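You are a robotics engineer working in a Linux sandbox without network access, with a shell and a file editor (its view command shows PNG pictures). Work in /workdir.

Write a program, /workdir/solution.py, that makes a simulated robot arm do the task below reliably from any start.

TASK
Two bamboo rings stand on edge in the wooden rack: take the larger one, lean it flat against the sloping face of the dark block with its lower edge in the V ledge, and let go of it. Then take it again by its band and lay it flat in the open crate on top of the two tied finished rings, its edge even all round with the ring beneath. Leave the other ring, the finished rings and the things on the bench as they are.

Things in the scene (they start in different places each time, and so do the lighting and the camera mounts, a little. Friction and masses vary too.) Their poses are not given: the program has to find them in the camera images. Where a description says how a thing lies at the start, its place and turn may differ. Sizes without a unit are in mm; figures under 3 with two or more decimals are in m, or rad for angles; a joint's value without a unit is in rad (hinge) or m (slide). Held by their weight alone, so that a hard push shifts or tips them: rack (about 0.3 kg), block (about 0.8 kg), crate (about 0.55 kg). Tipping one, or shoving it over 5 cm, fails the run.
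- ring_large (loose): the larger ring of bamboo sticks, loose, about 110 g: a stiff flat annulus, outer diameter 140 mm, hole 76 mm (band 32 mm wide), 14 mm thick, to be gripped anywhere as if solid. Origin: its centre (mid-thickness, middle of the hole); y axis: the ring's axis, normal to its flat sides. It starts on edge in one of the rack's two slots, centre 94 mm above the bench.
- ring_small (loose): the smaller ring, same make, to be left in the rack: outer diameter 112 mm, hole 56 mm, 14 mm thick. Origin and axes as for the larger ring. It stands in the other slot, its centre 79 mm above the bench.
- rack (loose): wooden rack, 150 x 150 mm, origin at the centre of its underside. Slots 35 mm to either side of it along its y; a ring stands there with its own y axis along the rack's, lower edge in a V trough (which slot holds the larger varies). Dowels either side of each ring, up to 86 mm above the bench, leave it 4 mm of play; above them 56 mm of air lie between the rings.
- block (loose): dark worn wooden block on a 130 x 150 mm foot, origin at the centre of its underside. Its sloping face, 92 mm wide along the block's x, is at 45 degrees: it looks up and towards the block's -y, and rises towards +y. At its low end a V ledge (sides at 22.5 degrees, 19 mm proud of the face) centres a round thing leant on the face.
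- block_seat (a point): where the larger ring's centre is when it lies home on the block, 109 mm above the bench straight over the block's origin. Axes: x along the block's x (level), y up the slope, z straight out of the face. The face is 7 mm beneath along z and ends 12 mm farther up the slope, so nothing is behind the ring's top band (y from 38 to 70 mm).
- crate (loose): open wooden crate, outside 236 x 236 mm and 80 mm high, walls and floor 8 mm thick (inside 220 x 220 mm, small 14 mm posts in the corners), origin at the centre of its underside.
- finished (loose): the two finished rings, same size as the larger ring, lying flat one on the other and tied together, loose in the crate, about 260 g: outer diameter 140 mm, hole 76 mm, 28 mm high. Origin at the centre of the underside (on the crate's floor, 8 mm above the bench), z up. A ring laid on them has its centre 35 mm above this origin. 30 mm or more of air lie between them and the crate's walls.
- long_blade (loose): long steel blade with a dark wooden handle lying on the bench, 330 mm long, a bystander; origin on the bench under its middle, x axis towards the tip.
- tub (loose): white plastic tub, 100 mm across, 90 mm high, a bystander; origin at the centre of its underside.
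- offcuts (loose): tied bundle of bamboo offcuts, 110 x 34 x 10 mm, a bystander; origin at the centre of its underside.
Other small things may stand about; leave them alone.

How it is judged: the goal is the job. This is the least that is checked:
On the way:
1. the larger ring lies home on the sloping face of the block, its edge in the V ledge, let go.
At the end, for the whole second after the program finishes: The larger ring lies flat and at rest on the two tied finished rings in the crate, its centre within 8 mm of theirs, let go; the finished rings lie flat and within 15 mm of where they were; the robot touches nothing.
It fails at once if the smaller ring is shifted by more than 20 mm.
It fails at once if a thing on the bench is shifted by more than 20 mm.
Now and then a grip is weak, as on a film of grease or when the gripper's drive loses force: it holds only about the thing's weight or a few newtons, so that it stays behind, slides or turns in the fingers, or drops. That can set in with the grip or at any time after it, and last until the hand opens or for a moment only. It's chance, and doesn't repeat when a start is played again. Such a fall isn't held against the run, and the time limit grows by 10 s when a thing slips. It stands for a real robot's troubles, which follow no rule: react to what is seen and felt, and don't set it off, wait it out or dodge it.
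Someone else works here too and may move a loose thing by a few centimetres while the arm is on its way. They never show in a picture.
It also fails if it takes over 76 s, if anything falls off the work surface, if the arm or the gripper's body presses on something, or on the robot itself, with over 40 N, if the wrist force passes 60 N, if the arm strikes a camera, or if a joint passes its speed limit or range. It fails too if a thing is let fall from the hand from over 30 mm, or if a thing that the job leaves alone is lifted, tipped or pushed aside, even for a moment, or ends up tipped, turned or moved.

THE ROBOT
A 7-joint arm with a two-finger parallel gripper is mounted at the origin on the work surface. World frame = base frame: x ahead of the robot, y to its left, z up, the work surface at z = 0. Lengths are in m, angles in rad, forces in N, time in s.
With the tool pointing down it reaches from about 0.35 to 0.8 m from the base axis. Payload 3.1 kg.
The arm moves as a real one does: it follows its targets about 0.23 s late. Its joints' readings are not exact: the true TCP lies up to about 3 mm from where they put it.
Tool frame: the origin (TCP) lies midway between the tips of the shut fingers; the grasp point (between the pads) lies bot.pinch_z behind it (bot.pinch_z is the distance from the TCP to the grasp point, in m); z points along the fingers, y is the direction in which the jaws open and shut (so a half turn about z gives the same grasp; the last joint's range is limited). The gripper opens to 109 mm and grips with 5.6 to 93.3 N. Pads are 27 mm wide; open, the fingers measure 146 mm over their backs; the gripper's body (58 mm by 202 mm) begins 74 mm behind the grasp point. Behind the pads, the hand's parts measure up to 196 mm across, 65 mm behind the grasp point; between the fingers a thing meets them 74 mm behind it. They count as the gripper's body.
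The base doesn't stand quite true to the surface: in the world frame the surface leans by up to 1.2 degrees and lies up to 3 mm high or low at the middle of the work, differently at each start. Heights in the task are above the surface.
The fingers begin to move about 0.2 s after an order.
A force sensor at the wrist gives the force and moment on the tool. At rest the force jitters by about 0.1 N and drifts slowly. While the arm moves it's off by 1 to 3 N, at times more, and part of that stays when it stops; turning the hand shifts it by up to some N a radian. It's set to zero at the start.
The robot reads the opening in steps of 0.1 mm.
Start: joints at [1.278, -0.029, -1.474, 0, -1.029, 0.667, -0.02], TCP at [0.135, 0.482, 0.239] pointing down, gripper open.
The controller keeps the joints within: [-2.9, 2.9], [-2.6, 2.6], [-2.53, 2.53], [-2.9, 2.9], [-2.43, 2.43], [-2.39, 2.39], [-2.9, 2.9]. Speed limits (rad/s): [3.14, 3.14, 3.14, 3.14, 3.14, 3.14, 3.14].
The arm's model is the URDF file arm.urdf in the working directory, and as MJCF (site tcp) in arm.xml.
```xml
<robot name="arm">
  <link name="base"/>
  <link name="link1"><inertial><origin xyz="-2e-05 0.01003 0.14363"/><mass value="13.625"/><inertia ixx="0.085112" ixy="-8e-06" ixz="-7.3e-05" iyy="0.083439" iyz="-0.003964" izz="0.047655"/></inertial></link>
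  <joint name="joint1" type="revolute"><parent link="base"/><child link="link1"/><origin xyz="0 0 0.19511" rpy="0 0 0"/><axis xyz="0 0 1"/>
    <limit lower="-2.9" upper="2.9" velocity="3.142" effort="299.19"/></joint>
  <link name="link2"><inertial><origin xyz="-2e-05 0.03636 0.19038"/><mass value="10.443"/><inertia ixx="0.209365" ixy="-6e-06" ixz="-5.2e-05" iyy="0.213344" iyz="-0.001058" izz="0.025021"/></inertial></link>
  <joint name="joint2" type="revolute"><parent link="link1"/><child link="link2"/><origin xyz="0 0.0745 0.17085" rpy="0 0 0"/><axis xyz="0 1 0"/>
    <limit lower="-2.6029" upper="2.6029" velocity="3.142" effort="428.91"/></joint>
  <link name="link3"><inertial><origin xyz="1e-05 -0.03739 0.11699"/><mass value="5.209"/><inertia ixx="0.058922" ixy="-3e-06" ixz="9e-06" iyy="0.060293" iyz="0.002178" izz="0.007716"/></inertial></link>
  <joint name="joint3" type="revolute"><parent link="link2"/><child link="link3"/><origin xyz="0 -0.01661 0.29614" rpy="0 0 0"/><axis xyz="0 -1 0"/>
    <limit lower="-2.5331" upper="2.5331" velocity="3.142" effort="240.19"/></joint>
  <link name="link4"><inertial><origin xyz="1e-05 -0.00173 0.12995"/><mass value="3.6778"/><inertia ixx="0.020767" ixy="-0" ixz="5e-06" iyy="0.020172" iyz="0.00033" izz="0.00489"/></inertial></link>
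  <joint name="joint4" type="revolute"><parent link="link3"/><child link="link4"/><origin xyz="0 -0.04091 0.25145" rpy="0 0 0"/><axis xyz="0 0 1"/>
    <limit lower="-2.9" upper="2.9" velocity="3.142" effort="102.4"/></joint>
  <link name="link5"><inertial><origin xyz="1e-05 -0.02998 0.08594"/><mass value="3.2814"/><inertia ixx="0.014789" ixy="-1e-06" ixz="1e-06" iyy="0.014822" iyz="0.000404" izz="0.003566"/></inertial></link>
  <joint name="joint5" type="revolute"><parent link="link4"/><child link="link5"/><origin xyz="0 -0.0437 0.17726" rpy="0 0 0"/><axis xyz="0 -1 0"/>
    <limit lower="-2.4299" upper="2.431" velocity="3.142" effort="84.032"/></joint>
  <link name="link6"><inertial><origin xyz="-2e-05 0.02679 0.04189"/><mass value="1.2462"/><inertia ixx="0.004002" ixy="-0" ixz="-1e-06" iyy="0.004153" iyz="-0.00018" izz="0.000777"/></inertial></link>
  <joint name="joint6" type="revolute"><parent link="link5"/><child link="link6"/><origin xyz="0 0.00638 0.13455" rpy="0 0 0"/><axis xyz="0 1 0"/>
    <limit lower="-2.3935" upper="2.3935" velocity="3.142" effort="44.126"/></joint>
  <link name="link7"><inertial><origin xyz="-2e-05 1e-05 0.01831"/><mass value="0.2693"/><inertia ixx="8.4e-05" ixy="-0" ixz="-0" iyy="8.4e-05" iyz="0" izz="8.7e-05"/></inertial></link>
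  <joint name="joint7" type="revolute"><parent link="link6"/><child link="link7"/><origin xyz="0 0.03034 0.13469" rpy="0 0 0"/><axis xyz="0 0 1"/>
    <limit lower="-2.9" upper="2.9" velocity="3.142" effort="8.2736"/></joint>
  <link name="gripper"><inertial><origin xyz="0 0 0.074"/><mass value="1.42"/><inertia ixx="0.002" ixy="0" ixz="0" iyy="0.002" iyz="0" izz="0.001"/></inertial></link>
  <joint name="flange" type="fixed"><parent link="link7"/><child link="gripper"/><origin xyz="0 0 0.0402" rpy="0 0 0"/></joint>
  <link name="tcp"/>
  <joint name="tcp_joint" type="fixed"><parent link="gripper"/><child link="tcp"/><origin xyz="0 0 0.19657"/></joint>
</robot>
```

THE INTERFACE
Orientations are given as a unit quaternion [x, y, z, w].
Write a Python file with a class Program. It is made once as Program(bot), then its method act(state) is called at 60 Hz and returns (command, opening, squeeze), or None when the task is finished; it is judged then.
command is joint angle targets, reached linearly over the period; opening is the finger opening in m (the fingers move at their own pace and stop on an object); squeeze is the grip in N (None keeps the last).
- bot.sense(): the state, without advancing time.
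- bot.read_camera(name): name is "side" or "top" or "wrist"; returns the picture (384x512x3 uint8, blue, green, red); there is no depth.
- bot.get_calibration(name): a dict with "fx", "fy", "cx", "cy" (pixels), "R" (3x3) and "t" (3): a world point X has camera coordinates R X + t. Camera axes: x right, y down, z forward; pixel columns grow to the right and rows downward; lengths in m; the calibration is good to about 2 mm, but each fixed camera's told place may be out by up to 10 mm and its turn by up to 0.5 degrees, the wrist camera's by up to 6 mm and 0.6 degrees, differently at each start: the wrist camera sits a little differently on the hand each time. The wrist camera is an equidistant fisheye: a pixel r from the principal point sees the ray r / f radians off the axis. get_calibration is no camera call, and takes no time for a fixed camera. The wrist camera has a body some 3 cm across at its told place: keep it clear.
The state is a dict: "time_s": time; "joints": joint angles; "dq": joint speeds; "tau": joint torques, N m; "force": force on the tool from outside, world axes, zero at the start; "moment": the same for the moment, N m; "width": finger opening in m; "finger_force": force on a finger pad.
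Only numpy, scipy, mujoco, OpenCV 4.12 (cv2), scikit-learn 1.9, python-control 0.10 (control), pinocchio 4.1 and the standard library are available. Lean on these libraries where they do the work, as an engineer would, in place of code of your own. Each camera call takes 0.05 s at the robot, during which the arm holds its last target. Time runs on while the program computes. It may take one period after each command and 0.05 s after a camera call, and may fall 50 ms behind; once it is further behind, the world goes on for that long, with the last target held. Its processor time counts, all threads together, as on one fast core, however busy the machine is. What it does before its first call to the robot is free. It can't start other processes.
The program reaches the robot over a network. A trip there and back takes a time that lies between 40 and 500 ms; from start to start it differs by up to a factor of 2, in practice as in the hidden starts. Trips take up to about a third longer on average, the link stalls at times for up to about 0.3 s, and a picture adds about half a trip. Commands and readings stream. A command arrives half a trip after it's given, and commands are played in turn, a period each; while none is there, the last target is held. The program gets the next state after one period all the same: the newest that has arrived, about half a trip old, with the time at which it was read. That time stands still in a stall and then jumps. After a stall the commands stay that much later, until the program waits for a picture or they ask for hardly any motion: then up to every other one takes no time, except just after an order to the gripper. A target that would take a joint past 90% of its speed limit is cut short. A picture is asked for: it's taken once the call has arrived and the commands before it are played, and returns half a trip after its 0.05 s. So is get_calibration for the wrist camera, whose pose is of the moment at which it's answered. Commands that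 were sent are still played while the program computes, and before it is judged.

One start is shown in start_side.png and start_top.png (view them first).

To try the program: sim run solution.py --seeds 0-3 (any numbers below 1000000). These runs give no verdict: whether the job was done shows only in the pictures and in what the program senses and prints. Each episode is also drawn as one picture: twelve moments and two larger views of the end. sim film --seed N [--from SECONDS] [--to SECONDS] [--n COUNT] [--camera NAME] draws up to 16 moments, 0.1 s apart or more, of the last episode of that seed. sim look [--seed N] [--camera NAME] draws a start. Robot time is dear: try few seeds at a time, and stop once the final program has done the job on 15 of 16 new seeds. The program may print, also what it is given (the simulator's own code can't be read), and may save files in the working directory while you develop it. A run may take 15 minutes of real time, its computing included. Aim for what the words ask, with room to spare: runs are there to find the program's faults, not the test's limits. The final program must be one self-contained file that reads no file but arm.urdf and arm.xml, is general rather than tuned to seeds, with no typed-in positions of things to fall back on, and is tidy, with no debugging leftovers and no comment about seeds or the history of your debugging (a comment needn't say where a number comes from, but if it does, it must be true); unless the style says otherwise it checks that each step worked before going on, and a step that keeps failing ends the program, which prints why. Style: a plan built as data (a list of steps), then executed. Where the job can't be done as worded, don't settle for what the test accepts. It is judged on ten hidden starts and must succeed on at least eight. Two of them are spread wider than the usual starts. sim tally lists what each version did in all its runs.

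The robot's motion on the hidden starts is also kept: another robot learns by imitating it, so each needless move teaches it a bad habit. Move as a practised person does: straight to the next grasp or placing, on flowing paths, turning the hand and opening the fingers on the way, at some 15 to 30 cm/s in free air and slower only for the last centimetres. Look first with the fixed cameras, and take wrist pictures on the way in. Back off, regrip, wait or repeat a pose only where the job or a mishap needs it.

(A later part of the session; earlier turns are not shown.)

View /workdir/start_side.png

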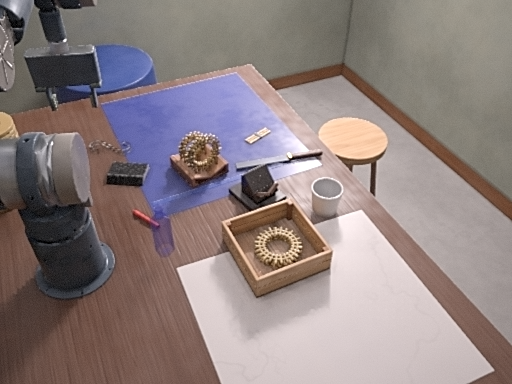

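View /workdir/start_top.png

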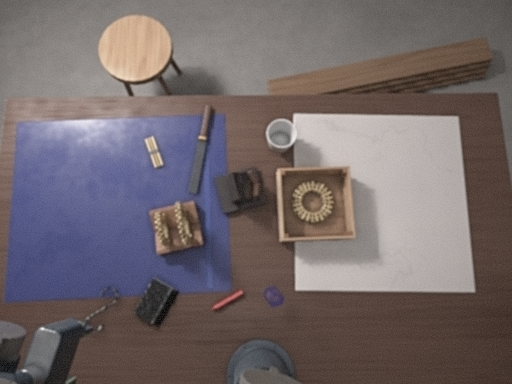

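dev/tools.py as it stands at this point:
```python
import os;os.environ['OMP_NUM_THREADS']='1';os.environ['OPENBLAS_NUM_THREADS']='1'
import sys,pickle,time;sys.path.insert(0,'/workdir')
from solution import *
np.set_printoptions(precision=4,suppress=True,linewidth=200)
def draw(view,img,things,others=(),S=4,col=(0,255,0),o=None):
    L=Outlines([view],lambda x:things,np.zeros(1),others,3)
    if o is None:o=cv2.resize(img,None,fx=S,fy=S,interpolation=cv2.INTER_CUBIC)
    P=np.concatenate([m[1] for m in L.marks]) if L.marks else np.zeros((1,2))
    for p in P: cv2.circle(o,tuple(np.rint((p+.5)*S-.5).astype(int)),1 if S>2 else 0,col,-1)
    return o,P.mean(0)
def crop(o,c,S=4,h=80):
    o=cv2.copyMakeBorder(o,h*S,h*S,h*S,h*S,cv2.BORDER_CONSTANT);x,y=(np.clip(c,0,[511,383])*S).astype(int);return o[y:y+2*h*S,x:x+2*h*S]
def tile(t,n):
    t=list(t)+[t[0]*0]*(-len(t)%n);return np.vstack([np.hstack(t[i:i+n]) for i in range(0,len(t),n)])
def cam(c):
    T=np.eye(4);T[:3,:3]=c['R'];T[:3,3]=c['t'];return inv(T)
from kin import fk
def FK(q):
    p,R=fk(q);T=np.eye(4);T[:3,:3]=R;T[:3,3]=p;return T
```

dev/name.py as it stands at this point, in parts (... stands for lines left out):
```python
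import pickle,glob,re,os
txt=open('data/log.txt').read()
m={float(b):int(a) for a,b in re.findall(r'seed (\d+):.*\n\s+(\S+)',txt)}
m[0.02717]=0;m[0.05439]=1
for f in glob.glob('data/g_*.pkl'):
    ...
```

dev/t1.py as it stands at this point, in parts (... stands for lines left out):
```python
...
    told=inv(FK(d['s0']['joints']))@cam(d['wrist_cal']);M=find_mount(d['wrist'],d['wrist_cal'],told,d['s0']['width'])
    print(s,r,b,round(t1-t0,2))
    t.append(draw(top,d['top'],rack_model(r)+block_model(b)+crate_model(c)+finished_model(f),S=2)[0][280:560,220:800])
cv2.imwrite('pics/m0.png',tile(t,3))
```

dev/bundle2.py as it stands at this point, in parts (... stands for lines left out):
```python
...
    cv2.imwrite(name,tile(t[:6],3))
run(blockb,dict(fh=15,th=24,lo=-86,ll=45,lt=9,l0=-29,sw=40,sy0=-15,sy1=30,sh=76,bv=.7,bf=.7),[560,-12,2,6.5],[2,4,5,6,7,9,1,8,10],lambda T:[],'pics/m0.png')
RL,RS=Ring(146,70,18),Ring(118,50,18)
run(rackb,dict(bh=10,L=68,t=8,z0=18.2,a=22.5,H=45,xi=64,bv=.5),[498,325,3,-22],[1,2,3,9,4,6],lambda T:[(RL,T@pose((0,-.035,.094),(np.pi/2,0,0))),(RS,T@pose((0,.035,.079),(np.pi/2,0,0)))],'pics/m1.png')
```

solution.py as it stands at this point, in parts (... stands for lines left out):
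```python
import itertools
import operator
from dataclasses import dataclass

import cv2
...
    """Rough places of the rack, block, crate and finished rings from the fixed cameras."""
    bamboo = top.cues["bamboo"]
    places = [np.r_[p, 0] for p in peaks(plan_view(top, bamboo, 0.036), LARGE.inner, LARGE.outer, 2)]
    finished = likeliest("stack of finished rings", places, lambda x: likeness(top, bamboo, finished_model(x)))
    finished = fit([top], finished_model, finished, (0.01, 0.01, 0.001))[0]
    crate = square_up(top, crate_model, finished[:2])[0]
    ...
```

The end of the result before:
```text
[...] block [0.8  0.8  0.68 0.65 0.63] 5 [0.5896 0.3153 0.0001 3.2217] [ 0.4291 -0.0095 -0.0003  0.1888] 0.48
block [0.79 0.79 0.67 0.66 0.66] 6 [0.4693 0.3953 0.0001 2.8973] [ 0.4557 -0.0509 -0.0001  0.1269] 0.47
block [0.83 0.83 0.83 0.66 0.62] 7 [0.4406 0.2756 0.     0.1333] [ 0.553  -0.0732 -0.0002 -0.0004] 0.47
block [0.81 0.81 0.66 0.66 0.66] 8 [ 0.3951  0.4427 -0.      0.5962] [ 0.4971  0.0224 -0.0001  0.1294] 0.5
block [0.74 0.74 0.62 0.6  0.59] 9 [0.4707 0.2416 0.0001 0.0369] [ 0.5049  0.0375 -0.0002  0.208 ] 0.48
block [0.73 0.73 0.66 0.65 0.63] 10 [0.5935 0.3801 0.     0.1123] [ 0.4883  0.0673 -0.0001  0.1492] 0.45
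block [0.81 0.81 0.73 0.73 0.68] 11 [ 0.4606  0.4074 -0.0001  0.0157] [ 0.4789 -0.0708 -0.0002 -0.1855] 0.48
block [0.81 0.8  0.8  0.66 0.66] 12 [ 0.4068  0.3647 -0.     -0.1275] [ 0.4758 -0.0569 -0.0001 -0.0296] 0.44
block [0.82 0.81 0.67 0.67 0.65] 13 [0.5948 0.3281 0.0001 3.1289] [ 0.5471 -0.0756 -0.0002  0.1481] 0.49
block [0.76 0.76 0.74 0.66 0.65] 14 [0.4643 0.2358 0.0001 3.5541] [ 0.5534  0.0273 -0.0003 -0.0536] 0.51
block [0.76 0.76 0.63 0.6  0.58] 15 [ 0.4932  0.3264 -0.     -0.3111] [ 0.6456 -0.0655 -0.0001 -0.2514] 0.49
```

```bash
cd /workdir; sed -i '/print(name,/d' dev/scene.py; cat > dev/close.py <<'E'


# ---------------------------------------------------------------- close looks

MOVED = [(grid((0.056, 0.004), (0.056, 0.004), None, (0.24, 0.08)), 75, 2),
         (grid((0.006, 0.001), (0.006, 0.001), (0.009, 0.003), (0.06, 0.02)), 20, 0)]
SLID = [(grid((0.056, 0.002), (0.056, 0.002), None), 75, 1),
        (grid((0.004, 0.001), (0.004, 0.001), (0.009, 0.003)), 16, 0)]
STANDING_SIGMA = (0.01, 0.01, 0.004, 0.1)
SEEN = 0.2  # least score of a fit that is believed


def refind(name, view, model, x, others=()):
    """Where a thing stands now, some centimetres at most from where it was."""
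    x, score = fit([view], model, x, STANDING_SIGMA[:len(x)], others, MOVED if len(x) == 4 else SLID)
    if score < SEEN / 2:
        raise Mishap(f"the {name} is not where it was")
    return x


def refit_ring(views, T, sigma, others=(), searches=()):
    x, score = fit(views, lambda x: [(LARGE, nudge(T, x))], np.zeros(5), sigma, others, searches)
    return nudge(T, x), score


def facing(normal, towards):
    """Rotation whose z is `normal` and whose y leans as far as it can along `towards`."""
    x = unit(np.cross(towards, normal))
    T = np.eye(4)
    T[:3, :3] = np.c_[x, np.cross(normal, x), normal]
    return T


def on_edge(ring):
    return abs(ring[2, 2]) < 0.45


def hunt_ring(views, others, guesses):
    """The larger ring's pose wherever it has come to lie, or None."""
    starts = list(guesses)
    for view in views:
        spots = np.dstack([BENCH, np.full(BENCH.shape[:2], 0.04)])[::2, ::2].reshape(-1, 3)
        eye = view.camera[:3, 3]
        known = hidden([t for t in others if t[0].cue == "bamboo"] + view.screens, eye, eye + 2 * (spots - eye))
        known |= (np.abs(view.project(spots) - view.size / 2) > view.size / 2).any(1)
        known = cv2.dilate(known.reshape(BENCH[::2, ::2].shape[:2]).astype(np.uint8), np.ones((3, 3)))
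        sticks = plan_view(view, np.minimum(speckle(view), 0.06) * (view.cues["bamboo"] > 0.02), 0.04)
        sticks *= 1 - cv2.resize(known, BENCH.shape[1::-1], interpolation=cv2.INTER_NEAREST)
        for place in peaks(sticks, 0, 0.07, 2):
            ray = (np.r_[place, 0.04] - eye) / (0.04 - eye[2])
            for tilt, count in ((0, 1), (0.35, 6), (0.8, 8), (np.pi / 2, 8)):
                for heading in np.arange(count) * 2 * np.pi / count:
                    height = 0.012 + LARGE.outer * np.sin(tilt)
                    starts.append(pose(eye + ray * (height - eye[2]), tilt * np.array([np.cos(heading), np.sin(heading), 0])))
    moves = grid((0.044, 0.004), (0.044, 0.004), (0.02, 0.01))
    tries = []
    for T in starts:
        scores = Outlines(views, lambda x: [(LARGE, shifted(T, x))], np.zeros(3), others, 50).score(moves, 2)
        tries.append((scores.max(), shifted(T, moves[scores.argmax()])))
    near = [(grid(*[(0.008, 0.002)] * 2, (0.012, 0.004), *[(0.2, 0.1)] * 2), 24, 1)]
    fits = [refit_ring(views, T, (0.01,) * 3 + (0.2,) * 2, others, near * 2)
            for _, T in sorted(tries, key=lambda t: t[0])[-6:]]
    ring, score = max(fits, key=lambda t: t[1])
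    return ring if score > SEEN else None
E
cat > dev/motion.py <<'E'


# ---------------------------------------------------------------- moving

FAST, NEAR, CREEP = 0.27, 0.09, 0.015  # m/s: free air, last centimetres, feeling for a contact
TURN_RATE = 1.1  # rad/s
BLEND = np.hanning(29)[1:-1] / np.hanning(29).sum()  # rounds the corners, the start and the stop of a path
JOINT_STEP = 0.75 * np.pi * DT


class Arm:
    """Kinematics of the arm."""
    EASE = np.array([1, 1, 1, 0.7, 1, 1, 1.5])  # how readily each joint takes up a motion

    def __init__(self):
        self.model = mujoco.MjModel.from_xml_path("arm.xml")
        self.data = mujoco.MjData(self.model)
        self.low, self.high = (self.model.jnt_range + (0.03, -0.03)).T

    def tool(self, joints):
        self.data.qpos[:] = joints
        mujoco.mj_kinematics(self.model, self.data)
        T = pose(self.data.site_xpos[0])
        T[:3, :3] = self.data.site_xmat[0].reshape(3, 3)
        return T

    def solve(self, joints, goal, rounds=2):
        jacobian = np.zeros((6, 7))
        for _ in range(rounds):
            T = self.tool(joints)
            mujoco.mj_comPos(self.model, self.data)
            mujoco.mj_jacSite(self.model, self.data, jacobian[:3], jacobian[3:], 0)
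            error = np.r_[goal[:3, 3] - T[:3, 3], rotvec(goal[:3, :3] @ T[:3, :3].T)]
            eased = jacobian * self.EASE
            step = self.EASE * (eased.T @ np.linalg.solve(eased @ eased.T + 1e-4 * np.eye(6), error))
            joints = np.clip(joints + step, self.low, self.high)
        return joints

    def reaches(self, joints, goal):
        for T in path(self.tool(joints), [(goal, FAST)])[::-10][::-1]:
            joints = self.solve(joints, T)
        return max(apart(self.tool(joints), goal)) < 0.003


def apart(A, B):
    """Distance and angle between two poses."""
    return np.linalg.norm(A[:3, 3] - B[:3, 3]), np.linalg.norm(rotvec(A[:3, :3].T @ B[:3, :3]))


def between(A, B, share):
    T = pose(turn=share * rotvec(B[:3, :3] @ A[:3, :3].T)) @ A
    T[:3, 3] = A[:3, 3] + share * (B[:3, 3] - A[:3, 3])
    return T


def path(start, legs):
    """Tool poses, one per period, along legs of (pose, speed) with rounded corners."""
    times, knots, last = [0.0], [np.r_[start[:3, 3], 0, 0, 0]], start
    for T, speed in legs:
        distance, angle = apart(last, T)
        times.append(times[-1] + max(distance / speed, angle / TURN_RATE, DT))
        knots.append(np.r_[T[:3, 3], rotvec(T[:3, :3] @ start[:3, :3].T)])
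        last = T
    clock = np.arange(2 - len(BLEND), times[-1] / DT + len(BLEND)) * DT
    line = np.array([np.convolve(np.interp(clock, times, k), BLEND, "valid") for k in np.transpose(knots)]).T
    poses = np.tile(np.eye(4), (len(line), 1, 1))
    poses[:, :3, :3], poses[:, :3, 3] = Rotation.from_rotvec(line[:, 3:]).as_matrix() @ start[:3, :3], line[:, :3]
    return poses


def hand_points(width):
    """Points on the gripper's surface, short of the very fingertips."""
    fingers = grid((13.5, 13.5), (9, 18 / 2), (32, 16)) + (0, width / MM / 2 + 9, -38)
    body = grid((29, 29 / 2), (101, 101 / 6), (20, 20)) + (0, 0, -105)
    carriage = grid((24, 24), (22, 22), None) + (0, width / MM / 2 + 22, -77)
    half = np.r_[fingers, carriage]
    return np.r_[half, half * (1, -1, 1), body, [(-88, -9, -180)]] * MM


RIM_POINTS = LARGE.rows[::9, 0]


def clearance(poses, points, obstacles):
    """For each tool pose, the least distance of the tool's points from the obstacles and the bench."""
    world = (points @ poses[:, :3, :3].transpose(0, 2, 1) + poses[:, None, :3, 3]).reshape(-1, 3)
    gap = world[:, 2] + 0.01
    for shape, T in obstacles:
        near = np.linalg.norm(world - T[:3, 3], axis=1) < 0.2
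        gap[near] = np.minimum(gap[near], shape.distance(apply(inv(T), world[near])))
    return gap.reshape(len(poses), -1).min(1)


# ---------------------------------------------------------------- the robot

@dataclass(frozen=True)
class Grip:
    """A way to hold the ring. Its y axis points from its centre to the fingers."""
    ring: np.ndarray  # the ring's pose in the tool frame
    opening: float    # before taking it and on letting go
    widths: tuple     # least and greatest opening while it is held
    standoff: float   # how far back the wrist camera sees all of the ring


BY_SIDES = Grip(pose((0, 0, 45 * MM)) @ facing(np.array([0, -1.0, 0]), -UP), 46 * MM, (9 * MM, 20 * MM), 0.125)
BY_BAND = Grip(pose((0, -53 * MM, -6 * MM), (0, np.pi, 0)), 46 * MM, (27 * MM, 40 * MM), 0.075)
HALF_TURN_Y, HALF_TURN_Z = pose(turn=(0, np.pi, 0)), pose(turn=(0, 0, np.pi))
SQUEEZE = 40.0


class Dropped(Mishap):
    """The ring is no longer in the hand."""


class Robot:
    """Motion, gripper and cameras. Methods that take time yield one command per period."""

    def __init__(self, bot):
        self.bot, self.arm = bot, Arm()
        self.state = bot.sense()
        self.joints, self.opening = self.state["joints"], self.state["width"]
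        self.goal = self.arm.tool(self.joints)
        self.grip = self.held = None  # how the ring is gripped, and its pose in the tool frame
        self.lens = self.mount = None

    @property
    def tool(self):
        return self.arm.tool(self.state["joints"])

    def command(self, T):
        step = self.arm.solve(self.joints, T) - self.joints
        self.joints, self.goal = self.joints + step / max(1, np.abs(step).max() / JOINT_STEP), T
        return self.joints, self.opening, SQUEEZE

    def wait(self, seconds, until=lambda: False):
        for _ in range(round(seconds / DT)):
            if until():
                return
            yield self.command(self.goal)

    def settle(self, within=2 * MM):
        yield from self.wait(2, lambda: apart(self.tool, self.goal)[0] < within and np.abs(self.state["dq"]).max() < 0.06)

    def slipped(self):
        return self.grip is not None and self.state["width"] < self.grip.widths[0]

    def move(self, legs):
        """Follow the legs; brake along them if the ring leaves the hand."""
        poses = path(self.goal, legs)
        for k, T in enumerate(poses):
            if self.slipped():
                for ahead in np.cumsum(np.linspace(1, 0, 12)):
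                    rest = poses[min(k - 1 + int(ahead), len(poses) - 1):]
                    yield self.command(between(rest[0], rest[:2][-1], ahead % 1) if k else self.goal)
                raise Dropped("the ring slipped from the fingers")
            yield self.command(T)

    def feel(self, legs, direction, threshold):
        """Follow the legs until something pushes back against `direction`. Returns whether it did."""
        poses, pushes, places = path(self.goal, legs), [], []
        for k in range(len(poses) + 60):
            if self.slipped():
                raise Dropped("the ring slipped from the fingers")
            pushes.append(-self.state["force"] @ direction)
            places.append(self.tool)
            speed = apart(places[max(k - 6, 0)], places[k])[0] / (6 * DT)
            if k > 20 and min(pushes[-3:]) - np.median(pushes[-40:-5]) > threshold + 25 * speed:
                overrun = self.goal
                for share in np.linspace(0.25, 1, 4):
                    yield self.command(between(overrun, places[-3], share))
                return True
            if k >= len(poses) and apart(places[k], self.goal)[0] < 0.7 * MM:
                break
            yield self.command(poses[min(k, len(poses) - 1)])
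        return False

    def travel(self, goal, obstacles, leave=None):
        """Go to a pose in free air, setting out along `leave`, and no higher than the obstacles demand."""
        points = hand_points(self.opening if self.grip is None else self.state["width"])
        if self.grip is not None:
            points = np.r_[points, apply(self.held, RIM_POINTS)]
        options = []
        for extra in np.arange(0, 0.15, 0.02):
            out = shifted(self.goal, extra * UP if leave is None else leave + extra * unit(leave))
            via = between(out, goal, 0.6)
            via[2, 3] = max(via[2, 3], out[2, 3]) if extra else via[2, 3]
            legs = [(out, 0.8 * FAST), (via, FAST), (goal, FAST)]
            poses = path(self.goal, legs)[::5]
            gone = np.linalg.norm(poses[:, :3, 3] - self.goal[:3, 3], axis=1)
            wanted = np.clip(0.2 * gone - 0.012, -0.012, 0.018)
            options.append(((clearance(poses, points, obstacles) - wanted).min(), legs))
            if options[-1][0] > 0:
                break
        yield from self.move(max(options, key=lambda o: round(o[0], 3))[1])

    def close(self, grip, held):
        """Shut the fingers on the ring, which should lie at `held` in the tool frame."""
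        self.opening, widths = 0.0, []
        def shut():
            widths.append(self.state["width"])
            steady = len(widths) > 6 and widths[-7] - widths[-1] < 0.3 * MM and widths[-1] < widths[0] - 3 * MM
            return steady or self.state["finger_force"] > SQUEEZE / 2
        yield from self.wait(2, shut)
        if not grip.widths[0] < self.state["width"] < grip.widths[1]:
            self.opening = grip.opening
            yield from self.wait(0.4)
            raise Mishap(f"the fingers shut to {self.state['width'] / MM:.0f} mm, which is not the ring")
        self.grip, self.held = grip, held

    def release(self):
        self.opening, self.grip = self.grip.opening, None
        yield from self.wait(2, lambda: self.state["width"] > self.opening - 6 * MM)

    def fixed_view(self, name):
        lens = self.bot.get_calibration(name)
        return View(self.bot.read_camera(name), lens, told_pose(lens))

    def calibrate_wrist(self):
        self.lens = self.bot.get_calibration("wrist")
        self.state = self.bot.sense()
        told = inv(self.tool) @ told_pose(self.lens)
        self.mount = find_mount(self.bot.read_camera("wrist"), self.lens, told, self.state["width"])

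    def look(self):
        """Come to rest and return the wrist camera's view."""
        yield from self.settle(4 * MM)
        picture = self.bot.read_camera("wrist")
        self.state = self.bot.sense()
        if self.slipped():
            raise Dropped("the ring slipped from the fingers")
        return View(picture, self.lens, self.tool @ self.mount, True, [(hand_shape(self.state["width"]), self.tool)])


def told_pose(lens):
    T = pose(lens["t"])
    T[:3, :3] = lens["R"]
    return inv(T)


# ---------------------------------------------------------------- the job

class Job:
    """What is known of the bench, and the steps of the work."""

    def __init__(self, robot):
        self.robot = robot
        self.rack = self.block = self.crate = self.finished = None
        self.ring = None    # the larger ring's pose, where it lies or was last taken
        self.place = None   # "rack", "seat" or "loose"; None while it has to be searched for
        self.views = []     # the pictures that show the ring where it lies
        self.leave = None   # the way out for the hand from where it is, if it is among things

    def things(self):
        rack = standing(self.rack)
        return [(RACK, rack), (DOWELS, rack), (SMALL, rack @ SMALL_SLOT), *block_model(self.block),
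                *crate_model(self.crate), *finished_model(self.finished)]

    def go(self, goal):
        if self.leave is None and apart(self.robot.goal, goal)[0] < 0.02 and apart(self.robot.goal, goal)[1] < 0.15:
            return
        leave, self.leave = self.leave, None
        loose = [(LARGE, self.ring)] if self.place and self.robot.grip is None else []
        yield from self.robot.travel(goal, self.things() + loose, leave)

    def lose_ring(self):
        """Open the empty hand. A ring lost just after it was taken has probably stayed behind."""
        robot = self.robot
        last = robot.tool @ robot.held
        self.leave = -0.03 * robot.goal[:3, 2]
        if apart(last, self.ring)[0] > 0.09:
            self.ring, self.place = last, None
        robot.opening, robot.grip, self.views = robot.grip.opening, None, []

    # ---- finding and taking the ring

    def look_over_bench(self):
        top, side = self.robot.fixed_view("top"), self.robot.fixed_view("side")
        self.robot.calibrate_wrist()
        self.rack, self.block, self.crate, self.finished = survey(top, side)
        self.ring, self.place = standing(self.rack) @ LARGE_SLOT, "rack"
        yield from ()

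    def search(self):
        """Rise to an overview and find the fallen ring."""
        robot = self.robot
        overview = shifted(facing(-UP, robot.goal[:3, 1]), np.r_[self.ring[:2, 3], 0.3])
        yield from self.go(overview)
        wrist = yield from robot.look()
        side = robot.fixed_view("side")
        self.restock(wrist, side)
        slots = [standing(self.rack) @ LARGE_SLOT, standing(self.block) @ SEAT,
                 pose(self.finished + (FINISHED_HEIGHT + FINISHED.half + LARGE.half) * UP)]
        ring = hunt_ring([wrist, side], self.things(), slots)
        if ring is None:
            raise Mishap("the ring is not to be seen")
        near = [np.linalg.norm(ring[:3, 3] - T[:3, 3]) < 0.012 and abs(ring[:3, 2] @ T[:3, 2]) > 0.98 for T in slots]
        self.place = "rack" if near[0] else "seat" if near[1] else "loose"
        self.ring, self.views = (slots[near.index(True)], []) if self.place != "loose" else (ring, [wrist, side])

    def restock(self, wrist, side):
        """Follow things that the falling ring may have nudged, and line the side camera up with them."""
        nudged = [(grid((0.02, 0.002), (0.02, 0.002), None, (0.12, 0.04)), 30, 1)]
        for name, model in (("rack", lambda x: rack_model(x)[::2]), ("block", block_model), ("crate", crate_model)):
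            x, score = fit([wrist], model, getattr(self, name), STANDING_SIGMA, searches=nudged)
            if score > SEEN:
                setattr(self, name, x)
        things, camera = self.things(), side.camera
        def aim(x):
            return camera @ pose(turn=x) @ inv(camera)
        x, _ = fit([side], lambda x: [(shape, aim(x) @ T) for shape, T in things], np.zeros(3), (0.01,) * 3,
                   searches=[(grid((0.02, 0.002), (0.02, 0.002), None), 16, 0)], widths=(1.5, 1.0))
        side.camera = inv(aim(x)) @ camera
        side.screens = wrist.screens

    def choose_grasp(self):
        """The grip and the tool pose for taking the ring where it lies."""
        robot, normal = self.robot, self.ring[:3, 2]
        centre = self.ring[:3, 3]
        if on_edge(self.ring):
            options = [shifted(facing(s * normal, UP), centre) @ inv(BY_SIDES.ring) for s in SIDES]
            return BY_SIDES, min(options, key=lambda T: apart(T, robot.goal)[1])
        if self.place == "seat":
            return BY_BAND, shifted(facing(normal, UP), centre) @ inv(BY_BAND.ring)
        level = shifted(facing(normal * np.sign(normal[2]), robot.goal[:3, 1]), centre)
        turns = np.radians(np.arange(-165, 181, 15))
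        options = np.array([level @ pose(turn=(0, 0, turn)) @ inv(BY_BAND.ring) for turn in turns])
        backed = options @ pose((0, 0, -0.03))
        gaps = np.min([clearance(T, hand_points(BY_BAND.opening), self.things()) for T in (options, backed)], axis=0)
        merit = np.minimum(gaps, 0.008) - 0.001 * np.abs(turns) + 0.02 * options[:, 2, 3]
        for k in np.argsort(-merit):
            if gaps[k] > 0 and robot.arm.reaches(robot.joints, options[k]):
                return BY_BAND, options[k]
        raise Mishap("the ring lies where the fingers can't get at it")

    def inspect_ring(self):
        """Go to where the grasp begins and measure the ring from there."""
        if self.place is None:
            yield from self.search()
        grip, grasp = self.choose_grasp()
        self.robot.opening = grip.opening
        yield from self.go(grasp @ pose((0, 0, -grip.standoff - 0.04 * (self.place == "loose"))))
        view = yield from self.robot.look()
        place, self.place = self.place, None
        if place == "rack":
            self.rack = refind("rack", view, rack_model, self.rack)
            ring, score = refit_ring([view], standing(self.rack) @ LARGE_SLOT, (0.002, 0.001, 0.003, 0.02, 0.03), self.things())
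        elif place == "seat":
            self.block = refind("block", view, lambda x: [*block_model(x), (LARGE, standing(x) @ SEAT)], self.block)
            ring, score = refit_ring([view], standing(self.block) @ SEAT, (0.005, 0.005, 0.002, 0.03, 0.03), self.things(),
                                     [(grid((0.016, 0.001), (0.016, 0.001), None, None, None), 30, 0)])
            self.block = fit([view], block_model, self.block, STANDING_SIGMA, [(LARGE, ring)], widths=(1.5, 1.2))[0]
        else:
            loose = (0.01, 0.01, 0.01, 0.1, 0.1)
            ring, score = refit_ring([view], self.ring, loose, self.things(),
                                     [(grid((0.03, 0.002), (0.03, 0.002), None, None, None), 45, 1)])
            if self.views and apart(ring, self.ring)[0] < 0.008:
                ring = refit_ring([view, *self.views], ring, loose, self.things())[0]
        if score < SEEN:
            raise Mishap("the ring is not where it was expected")
        self.ring, self.place, self.views = ring, place, [view]
        self.inspected = True

    def take(self):
        robot = self.robot
        if not self.inspected:
            yield from self.inspect_ring()
        self.inspected = False
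        grip, grasp = self.choose_grasp()
        back = -grasp[:3, 2]
        self.leave = 0.04 * back
        legs = [(shifted(grasp, 0.05 * back), 0.8 * FAST), (shifted(grasp, 0.02 * back), 0.6 * FAST), (grasp, NEAR)]
        if self.place == "loose":
            legs[-1:] = [(shifted(grasp, 0.006 * back), NEAR / 2), (grasp, CREEP)]
            if (yield from robot.feel(legs, -back, 3.0)):
                yield from robot.move([(shifted(robot.goal, MM * back), NEAR)])
        else:
            yield from robot.move(legs)
        frame = shifted(grasp @ grip.ring, self.ring[:3, 3] - (grasp @ grip.ring)[:3, 3])
        yield from robot.close(grip, inv(robot.goal) @ frame)
        self.ring, self.leave = frame, (0.1 if self.place == "rack" else 0.035) * UP

    def measure_held(self, view, others=()):
        """Update the ring's pose in the hand."""
        robot = self.robot
        if robot.grip is BY_SIDES:
            sigma, moves = (0.003, 0.001, 0.0005, 0.005, 0.005), grid((0.04, 0.002), None, None, None, None)
        else:
            sigma, moves = (0.003, 0.001, 0.002, 0.03, 0.03), grid((0.024, 0.002), None, (0.004, 0.004), (0.3, 0.05), (0.2, 0.1))
        ring, score = refit_ring([view], robot.tool @ robot.held, sigma, others, [(moves, 50, 1)])
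        if score < SEEN / 2:
            raise Dropped("the ring does not show in the hand")
        robot.held = inv(robot.tool) @ ring
        return ring

    # ---- the block

    def over_seat(self, up_slope, off_face, steeper=0.0):
        """Tool pose that holds the ring near its seat, tipped up about its lower edge by `steeper`."""
        edge = pose((0, -LARGE.outer, -LARGE.half))
        ring = standing(self.block) @ SEAT @ pose((0, up_slope, off_face)) @ edge @ pose(turn=(steeper, 0, 0)) @ inv(edge)
        return ring @ inv(self.robot.held)

    def lean(self):
        robot = self.robot
        if robot.grip is BY_SIDES and (robot.goal @ robot.held)[:3, 2] @ (standing(self.block) @ SEAT)[:3, 2] < 0:
            robot.held = robot.held @ HALF_TURN_Y
        yield from self.go(self.over_seat(0.05, 0.045))
        view = yield from robot.look()
        ring = self.measure_held(view)
        self.block = refind("block", view, block_model, self.block, [(LARGE, ring)])

        # Where the rack stands close behind the block, the ring is set down a little steeper and sinks back.
        angles = np.radians(np.arange(0, 16, 2))
        poses = np.array([self.over_seat(-0.003, 0, angle) for angle in angles])
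        gaps = clearance(poses, hand_points(robot.grip.opening), self.things()[:3])
        steeper = angles[np.minimum(gaps, 0.008).argmax()]

        seat = standing(self.block) @ SEAT
        legs = [(self.over_seat(0.028, 0.008, steeper), 0.6 * FAST), (self.over_seat(0.006, 0.002, steeper), NEAR * 0.6),
                (self.over_seat(-0.004, 0.0015, steeper), CREEP)]
        yield from robot.feel(legs, -seat[:3, 1], 1.5)
        yield from robot.release()
        self.ring, self.place, self.leave = seat, "seat", -0.04 * robot.goal[:3, 2]

    def check_seated(self):
        yield from self.inspect_ring()
        off = inv(standing(self.block) @ SEAT) @ self.ring
        if self.place != "seat" or np.linalg.norm(off[:2, 3]) > 0.005 or abs(off[2, 2]) < np.cos(0.1):
            raise Mishap("the ring does not lie home on the block")

    # ---- the crate

    def on_stack(self):
        """Tool pose that lays the ring on the finished rings, turned no more than the crate's walls demand."""
        robot = self.robot
        top = self.finished + (FINISHED_HEIGHT + FINISHED.half + LARGE.half) * UP
        level = shifted(facing(UP, (robot.goal @ robot.held)[:3, 1]), top)
        turns = np.radians(np.arange(-90, 91, 5))
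        options = np.array([level @ pose(turn=(0, 0, turn)) @ inv(robot.held) for turn in turns])
        gaps = clearance(options, hand_points(BY_BAND.opening), crate_model(self.crate))
        return options[(np.minimum(gaps, 0.012) - 0.004 * np.abs(turns)).argmax()]

    def lay(self):
        robot = self.robot
        # From a little to one side, the wrist camera sees the finished rings past the one in the hand.
        yield from self.go(self.on_stack() @ pose((0.05, 0, -0.125)))
        view = yield from robot.look()
        ring = robot.tool @ robot.held
        before = self.crate
        self.crate = refind("crate", view, crate_model, self.crate, [(LARGE, ring)])
        self.finished = np.r_[self.finished[:2] + (self.crate - before)[:2], self.crate[2]]
        ring = self.measure_held(view, finished_model(self.finished))
        self.finished = refind("stack of finished rings", view, finished_model, self.finished,
                               [(LARGE, ring), *crate_model(self.crate)])

        goal = self.on_stack()
        legs = [(shifted(goal, 0.06 * UP), 0.7 * FAST), (shifted(goal, 0.025 * UP), 0.5 * FAST),
                (shifted(goal, 0.006 * UP), 0.7 * NEAR), (shifted(goal, -0.004 * UP), CREEP)]
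        yield from robot.feel(legs, -UP, 1.5)
        self.ring = goal @ robot.held
        yield from robot.release()
        self.place, self.leave = "loose", None

    def check_laid(self):
        robot = self.robot
        yield from robot.move([(shifted(robot.goal, 0.11 * UP), FAST)])
        view = yield from robot.look()
        self.ring, score = refit_ring([view], self.ring, (0.005, 0.005, 0.002, 0.03, 0.03), self.things(),
                                      [(grid((0.02, 0.001), (0.02, 0.001), None, None, None), 35, 0)])
        self.views, off = [view], np.linalg.norm(self.ring[:2, 3] - self.finished[:2])
        if score < SEEN:
            self.place = None
            raise Mishap("the ring does not show on the finished rings")
        if off > 0.005:
            raise Mishap(f"the ring lies {off / MM:.0f} mm off the finished rings")
        print(f"Done: the ring lies {off / MM:.1f} mm from the centre of the finished rings.")


@dataclass(frozen=True)
class Step:
    name: str
    work: Callable  # a method of Job; it raises Mishap if it did not work
    retry: str      # the step to go on from after a mishap


PLAN = [
    Step("look over the bench", Job.look_over_bench, retry="look over the bench"),
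    Step("take the ring", Job.take, retry="take the ring"),
    Step("lean it on the block", Job.lean, retry="take the ring"),
    Step("check that it lies home", Job.check_seated, retry="take the ring"),
    Step("take it by its band", Job.take, retry="take it by its band"),
    Step("lay it on the finished rings", Job.lay, retry="take it by its band"),
    Step("check that it lies even", Job.check_laid, retry="take it by its band"),
]
TRIES = 4


class Program:
    def __init__(self, bot):
        self.robot = Robot(bot)
        self.job = Job(self.robot)
        self.commands = self.execute(PLAN)

    def execute(self, plan):
        names, failures, at = [step.name for step in plan], Counter(), 0
        while at < len(plan):
            step = plan[at]
            try:
                yield from step.work(self.job)
                at += 1
            except Mishap as mishap:
                print(f"{self.robot.state['time_s']:.1f} s, {step.name}: {mishap}.")
                failures[step.name] += 1
                if failures[step.name] == TRIES:
                    print(f"Giving up: '{step.name}' has failed {TRIES} times.")
                    return
                if isinstance(mishap, Dropped):
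                    self.job.lose_ring()
                if self.robot.grip is None:
                    at = names.index(step.retry)

    def act(self, state):
        self.robot.state = state
        return next(self.commands, None)
E
sed -i 's/^import operator/from collections import Counter/; s/^from dataclasses import dataclass/from dataclasses import dataclass\nfrom typing import Callable/' dev/core.py; sed -i '/^first = /d' dev/scene.py
sed -i 's/^        self.leave = None   # the way.*/&\n        self.inspected = False  # whether the hand waits at the ring with a fresh look at it/' dev/motion.py
cat > dev/wrap.py <<'E'


# ---- dev recording
import pickle, time as _time
_P=Program; _fit=fit; _VI=View.__init__; REC=dict(log=[],views=[],fits=[],ev=[])
def _vi(s,picture,lens,camera,fisheye=False,screens=()):
    _VI(s,picture,lens,camera,fisheye,screens); s.id=len(REC['views'])
    r=REC['prog'].robot;j=REC['prog'].job
    REC['views'].append(dict(pic=picture,lens=lens,camera=camera,fish=fisheye,state=r.state,mount=r.mount,held=r.held if r.grip else None,job={k:v for k,v in vars(j).items() if k not in('robot','views')}))
View.__init__=_vi
_names={id(v):k for k,v in list(globals().items()) if isinstance(v,(Boxes,Ring))}
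def fit(views,model,x,*a,**k):
    r=_fit(views,model,x,*a,**k)
    if views[0].fisheye: REC['fits'].append((views[0].id,[(_names.get(id(s)),T) for s,T in model(r[0])],np.array(x),r[0],r[1]))
    return r
def _step(st):
    def w(job):
        REC['ev'].append((job.robot.state['time_s'],st.name)); REC['step']=st.name; yield from st.work(job)
    return Step(st.name,w,st.retry)
PLAN=[_step(s) for s in PLAN]
class Program(_P):
    def __init__(s,bot):
        REC['prog']=s;super().__init__(bot)
    def act(s,st):
        try: r=super().act(st)
        except Exception:
            import traceback;traceback.print_exc(file=__import__('sys').stdout);r=None
        if r is None:
            name='/workdir/data/r_%d.pkl'%round(abs(REC['views'][0]['lens']['t'][0])*1e6);print(name)
            pickle.dump({k:v for k,v in REC.items() if k!='prog'},open(name,'wb'))
            return None
        r=HOOK(s,st,r)
        REC['log'].append((st,r,s.robot.goal));return r
def HOOK(s,st,r): return r
E
cat > dev/build.sh <<'E'
cd /workdir; cat dev/core.py dev/scene.py dev/close.py dev/motion.py > solution.py; cat solution.py dev/wrap.py > dev/rec.py
E
cat > dev/run.sh <<'E'
cd /workdir; sh dev/build.sh; sim run ${2:-dev/rec.py} --seeds $1 > data/out.txt 2>&1
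python - <<'P'
import re,os
s=None
for l in open('data/out.txt'):
    m=re.match(r'seed (\d+):',l)
    if m:s=m[1]
    m=re.search(r'/workdir/data/r_\d+.pkl',l)
    if m: os.rename(m[0],f'data/run{s}.pkl')
    elif 'printed:' not in l and 'drawn' not in l: print(re.sub(r'\(forces.*limit\)','',l),end='')
P
E
cat > dev/show.py <<'E'
from tools import *
import solution,matplotlib.pyplot as plt
def mkview(v):
    return View(v['pic'],v['lens'],v['camera'],v['fish'],[(hand_shape(v['state']['width']),FK(v['state']['joints']))] if v['mount'] is not None and v['fish'] else [])
def load(s): return pickle.load(open(f'data/run{s}.pkl','rb'))
if __name__=='__main__':
  s=sys.argv[1];R=load(s);print([(round(t,1),n) for t,n in R['ev']]);t=[]
  for i,v in enumerate(R['views']):
    if i<3:continue
    V=mkview(v);last={}
    F=[f for f in R['fits'] if f[0]==i]
    for _,th,x0,x,sc in F:
        if len(F)<8:print(i,round(v['state']['time_s'],1),[n for n,_ in th],x0,x,round(sc,2))
        last.update(dict(th))
    th=[(getattr(solution,n),T) for n,T in last.items() if n]
    t.append((draw(V,v['pic'],th,S=2)[0] if th else cv2.resize(v['pic'],None,fx=2,fy=2))[60:580,140:860])
  cv2.imwrite('pics/m0.png',tile(t[:12],3))
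  log=R['log'];T=np.array([l[0]['time_s'] for l in log]);P=np.array([FK(l[0]['joints'])[:3,3] for l in log])
  f,a=plt.subplots(5,figsize=(18,12),sharex=True)
  a[0].plot(T,P);a[0].plot(T,[l[2][:3,3] for l in log],':');a[1].plot(T[3:],np.linalg.norm(P[3:]-P[:-3],axis=1)/(T[3:]-T[:-3]+1e-6));a[1].set_ylim(0,.4)
  a[2].plot(T,[l[0]['force'] for l in log]);a[3].plot(T,[l[0]['moment'] for l in log]);a[4].plot(T,[(l[0]['width'],l[1][1],l[0]['finger_force']/1000) for l in log])
  for x in a:x.grid()
  plt.tight_layout();plt.savefig('pics/m1.png')
E
sh dev/run.sh 0; python dev/show.py 0
```

View /workdir/pics/m0.png

View /workdir/pics/m1.png

```text
seed 0: ran (9.13 s, 2.83 s of it while the program computed)
  peaks : {'wrist_N': 1.43, 'joint_speed': 0.48}
    3.6 s, take the ring: the ring is not where it was expected.
    4.6 s, take the ring: the ring is not to be seen.
    5.7 s, take the ring: the ring is not to be seen.
    6.8 s, take the ring: the ring is not to be seen.
    Giving up: 'take the ring' has failed 4 times.
1 run
[(0.0, 'look over the bench'), (0.4, 'take the ring'), (3.6, 'take the ring'), (4.6, 'take the ring'), (5.7, 'take the ring')]
3 3.6 ['RACK', 'LARGE', 'SMALL'] [ 0.5016  0.321  -0.     -0.3792] [ 0.4948  0.3203  0.009  -0.3842] 0.24
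3 3.6 ['LARGE'] [0. 0. 0. 0. 0.] [-0.0004 -0.0002 -0.0018  0.0037  0.012 ] 0.17
```

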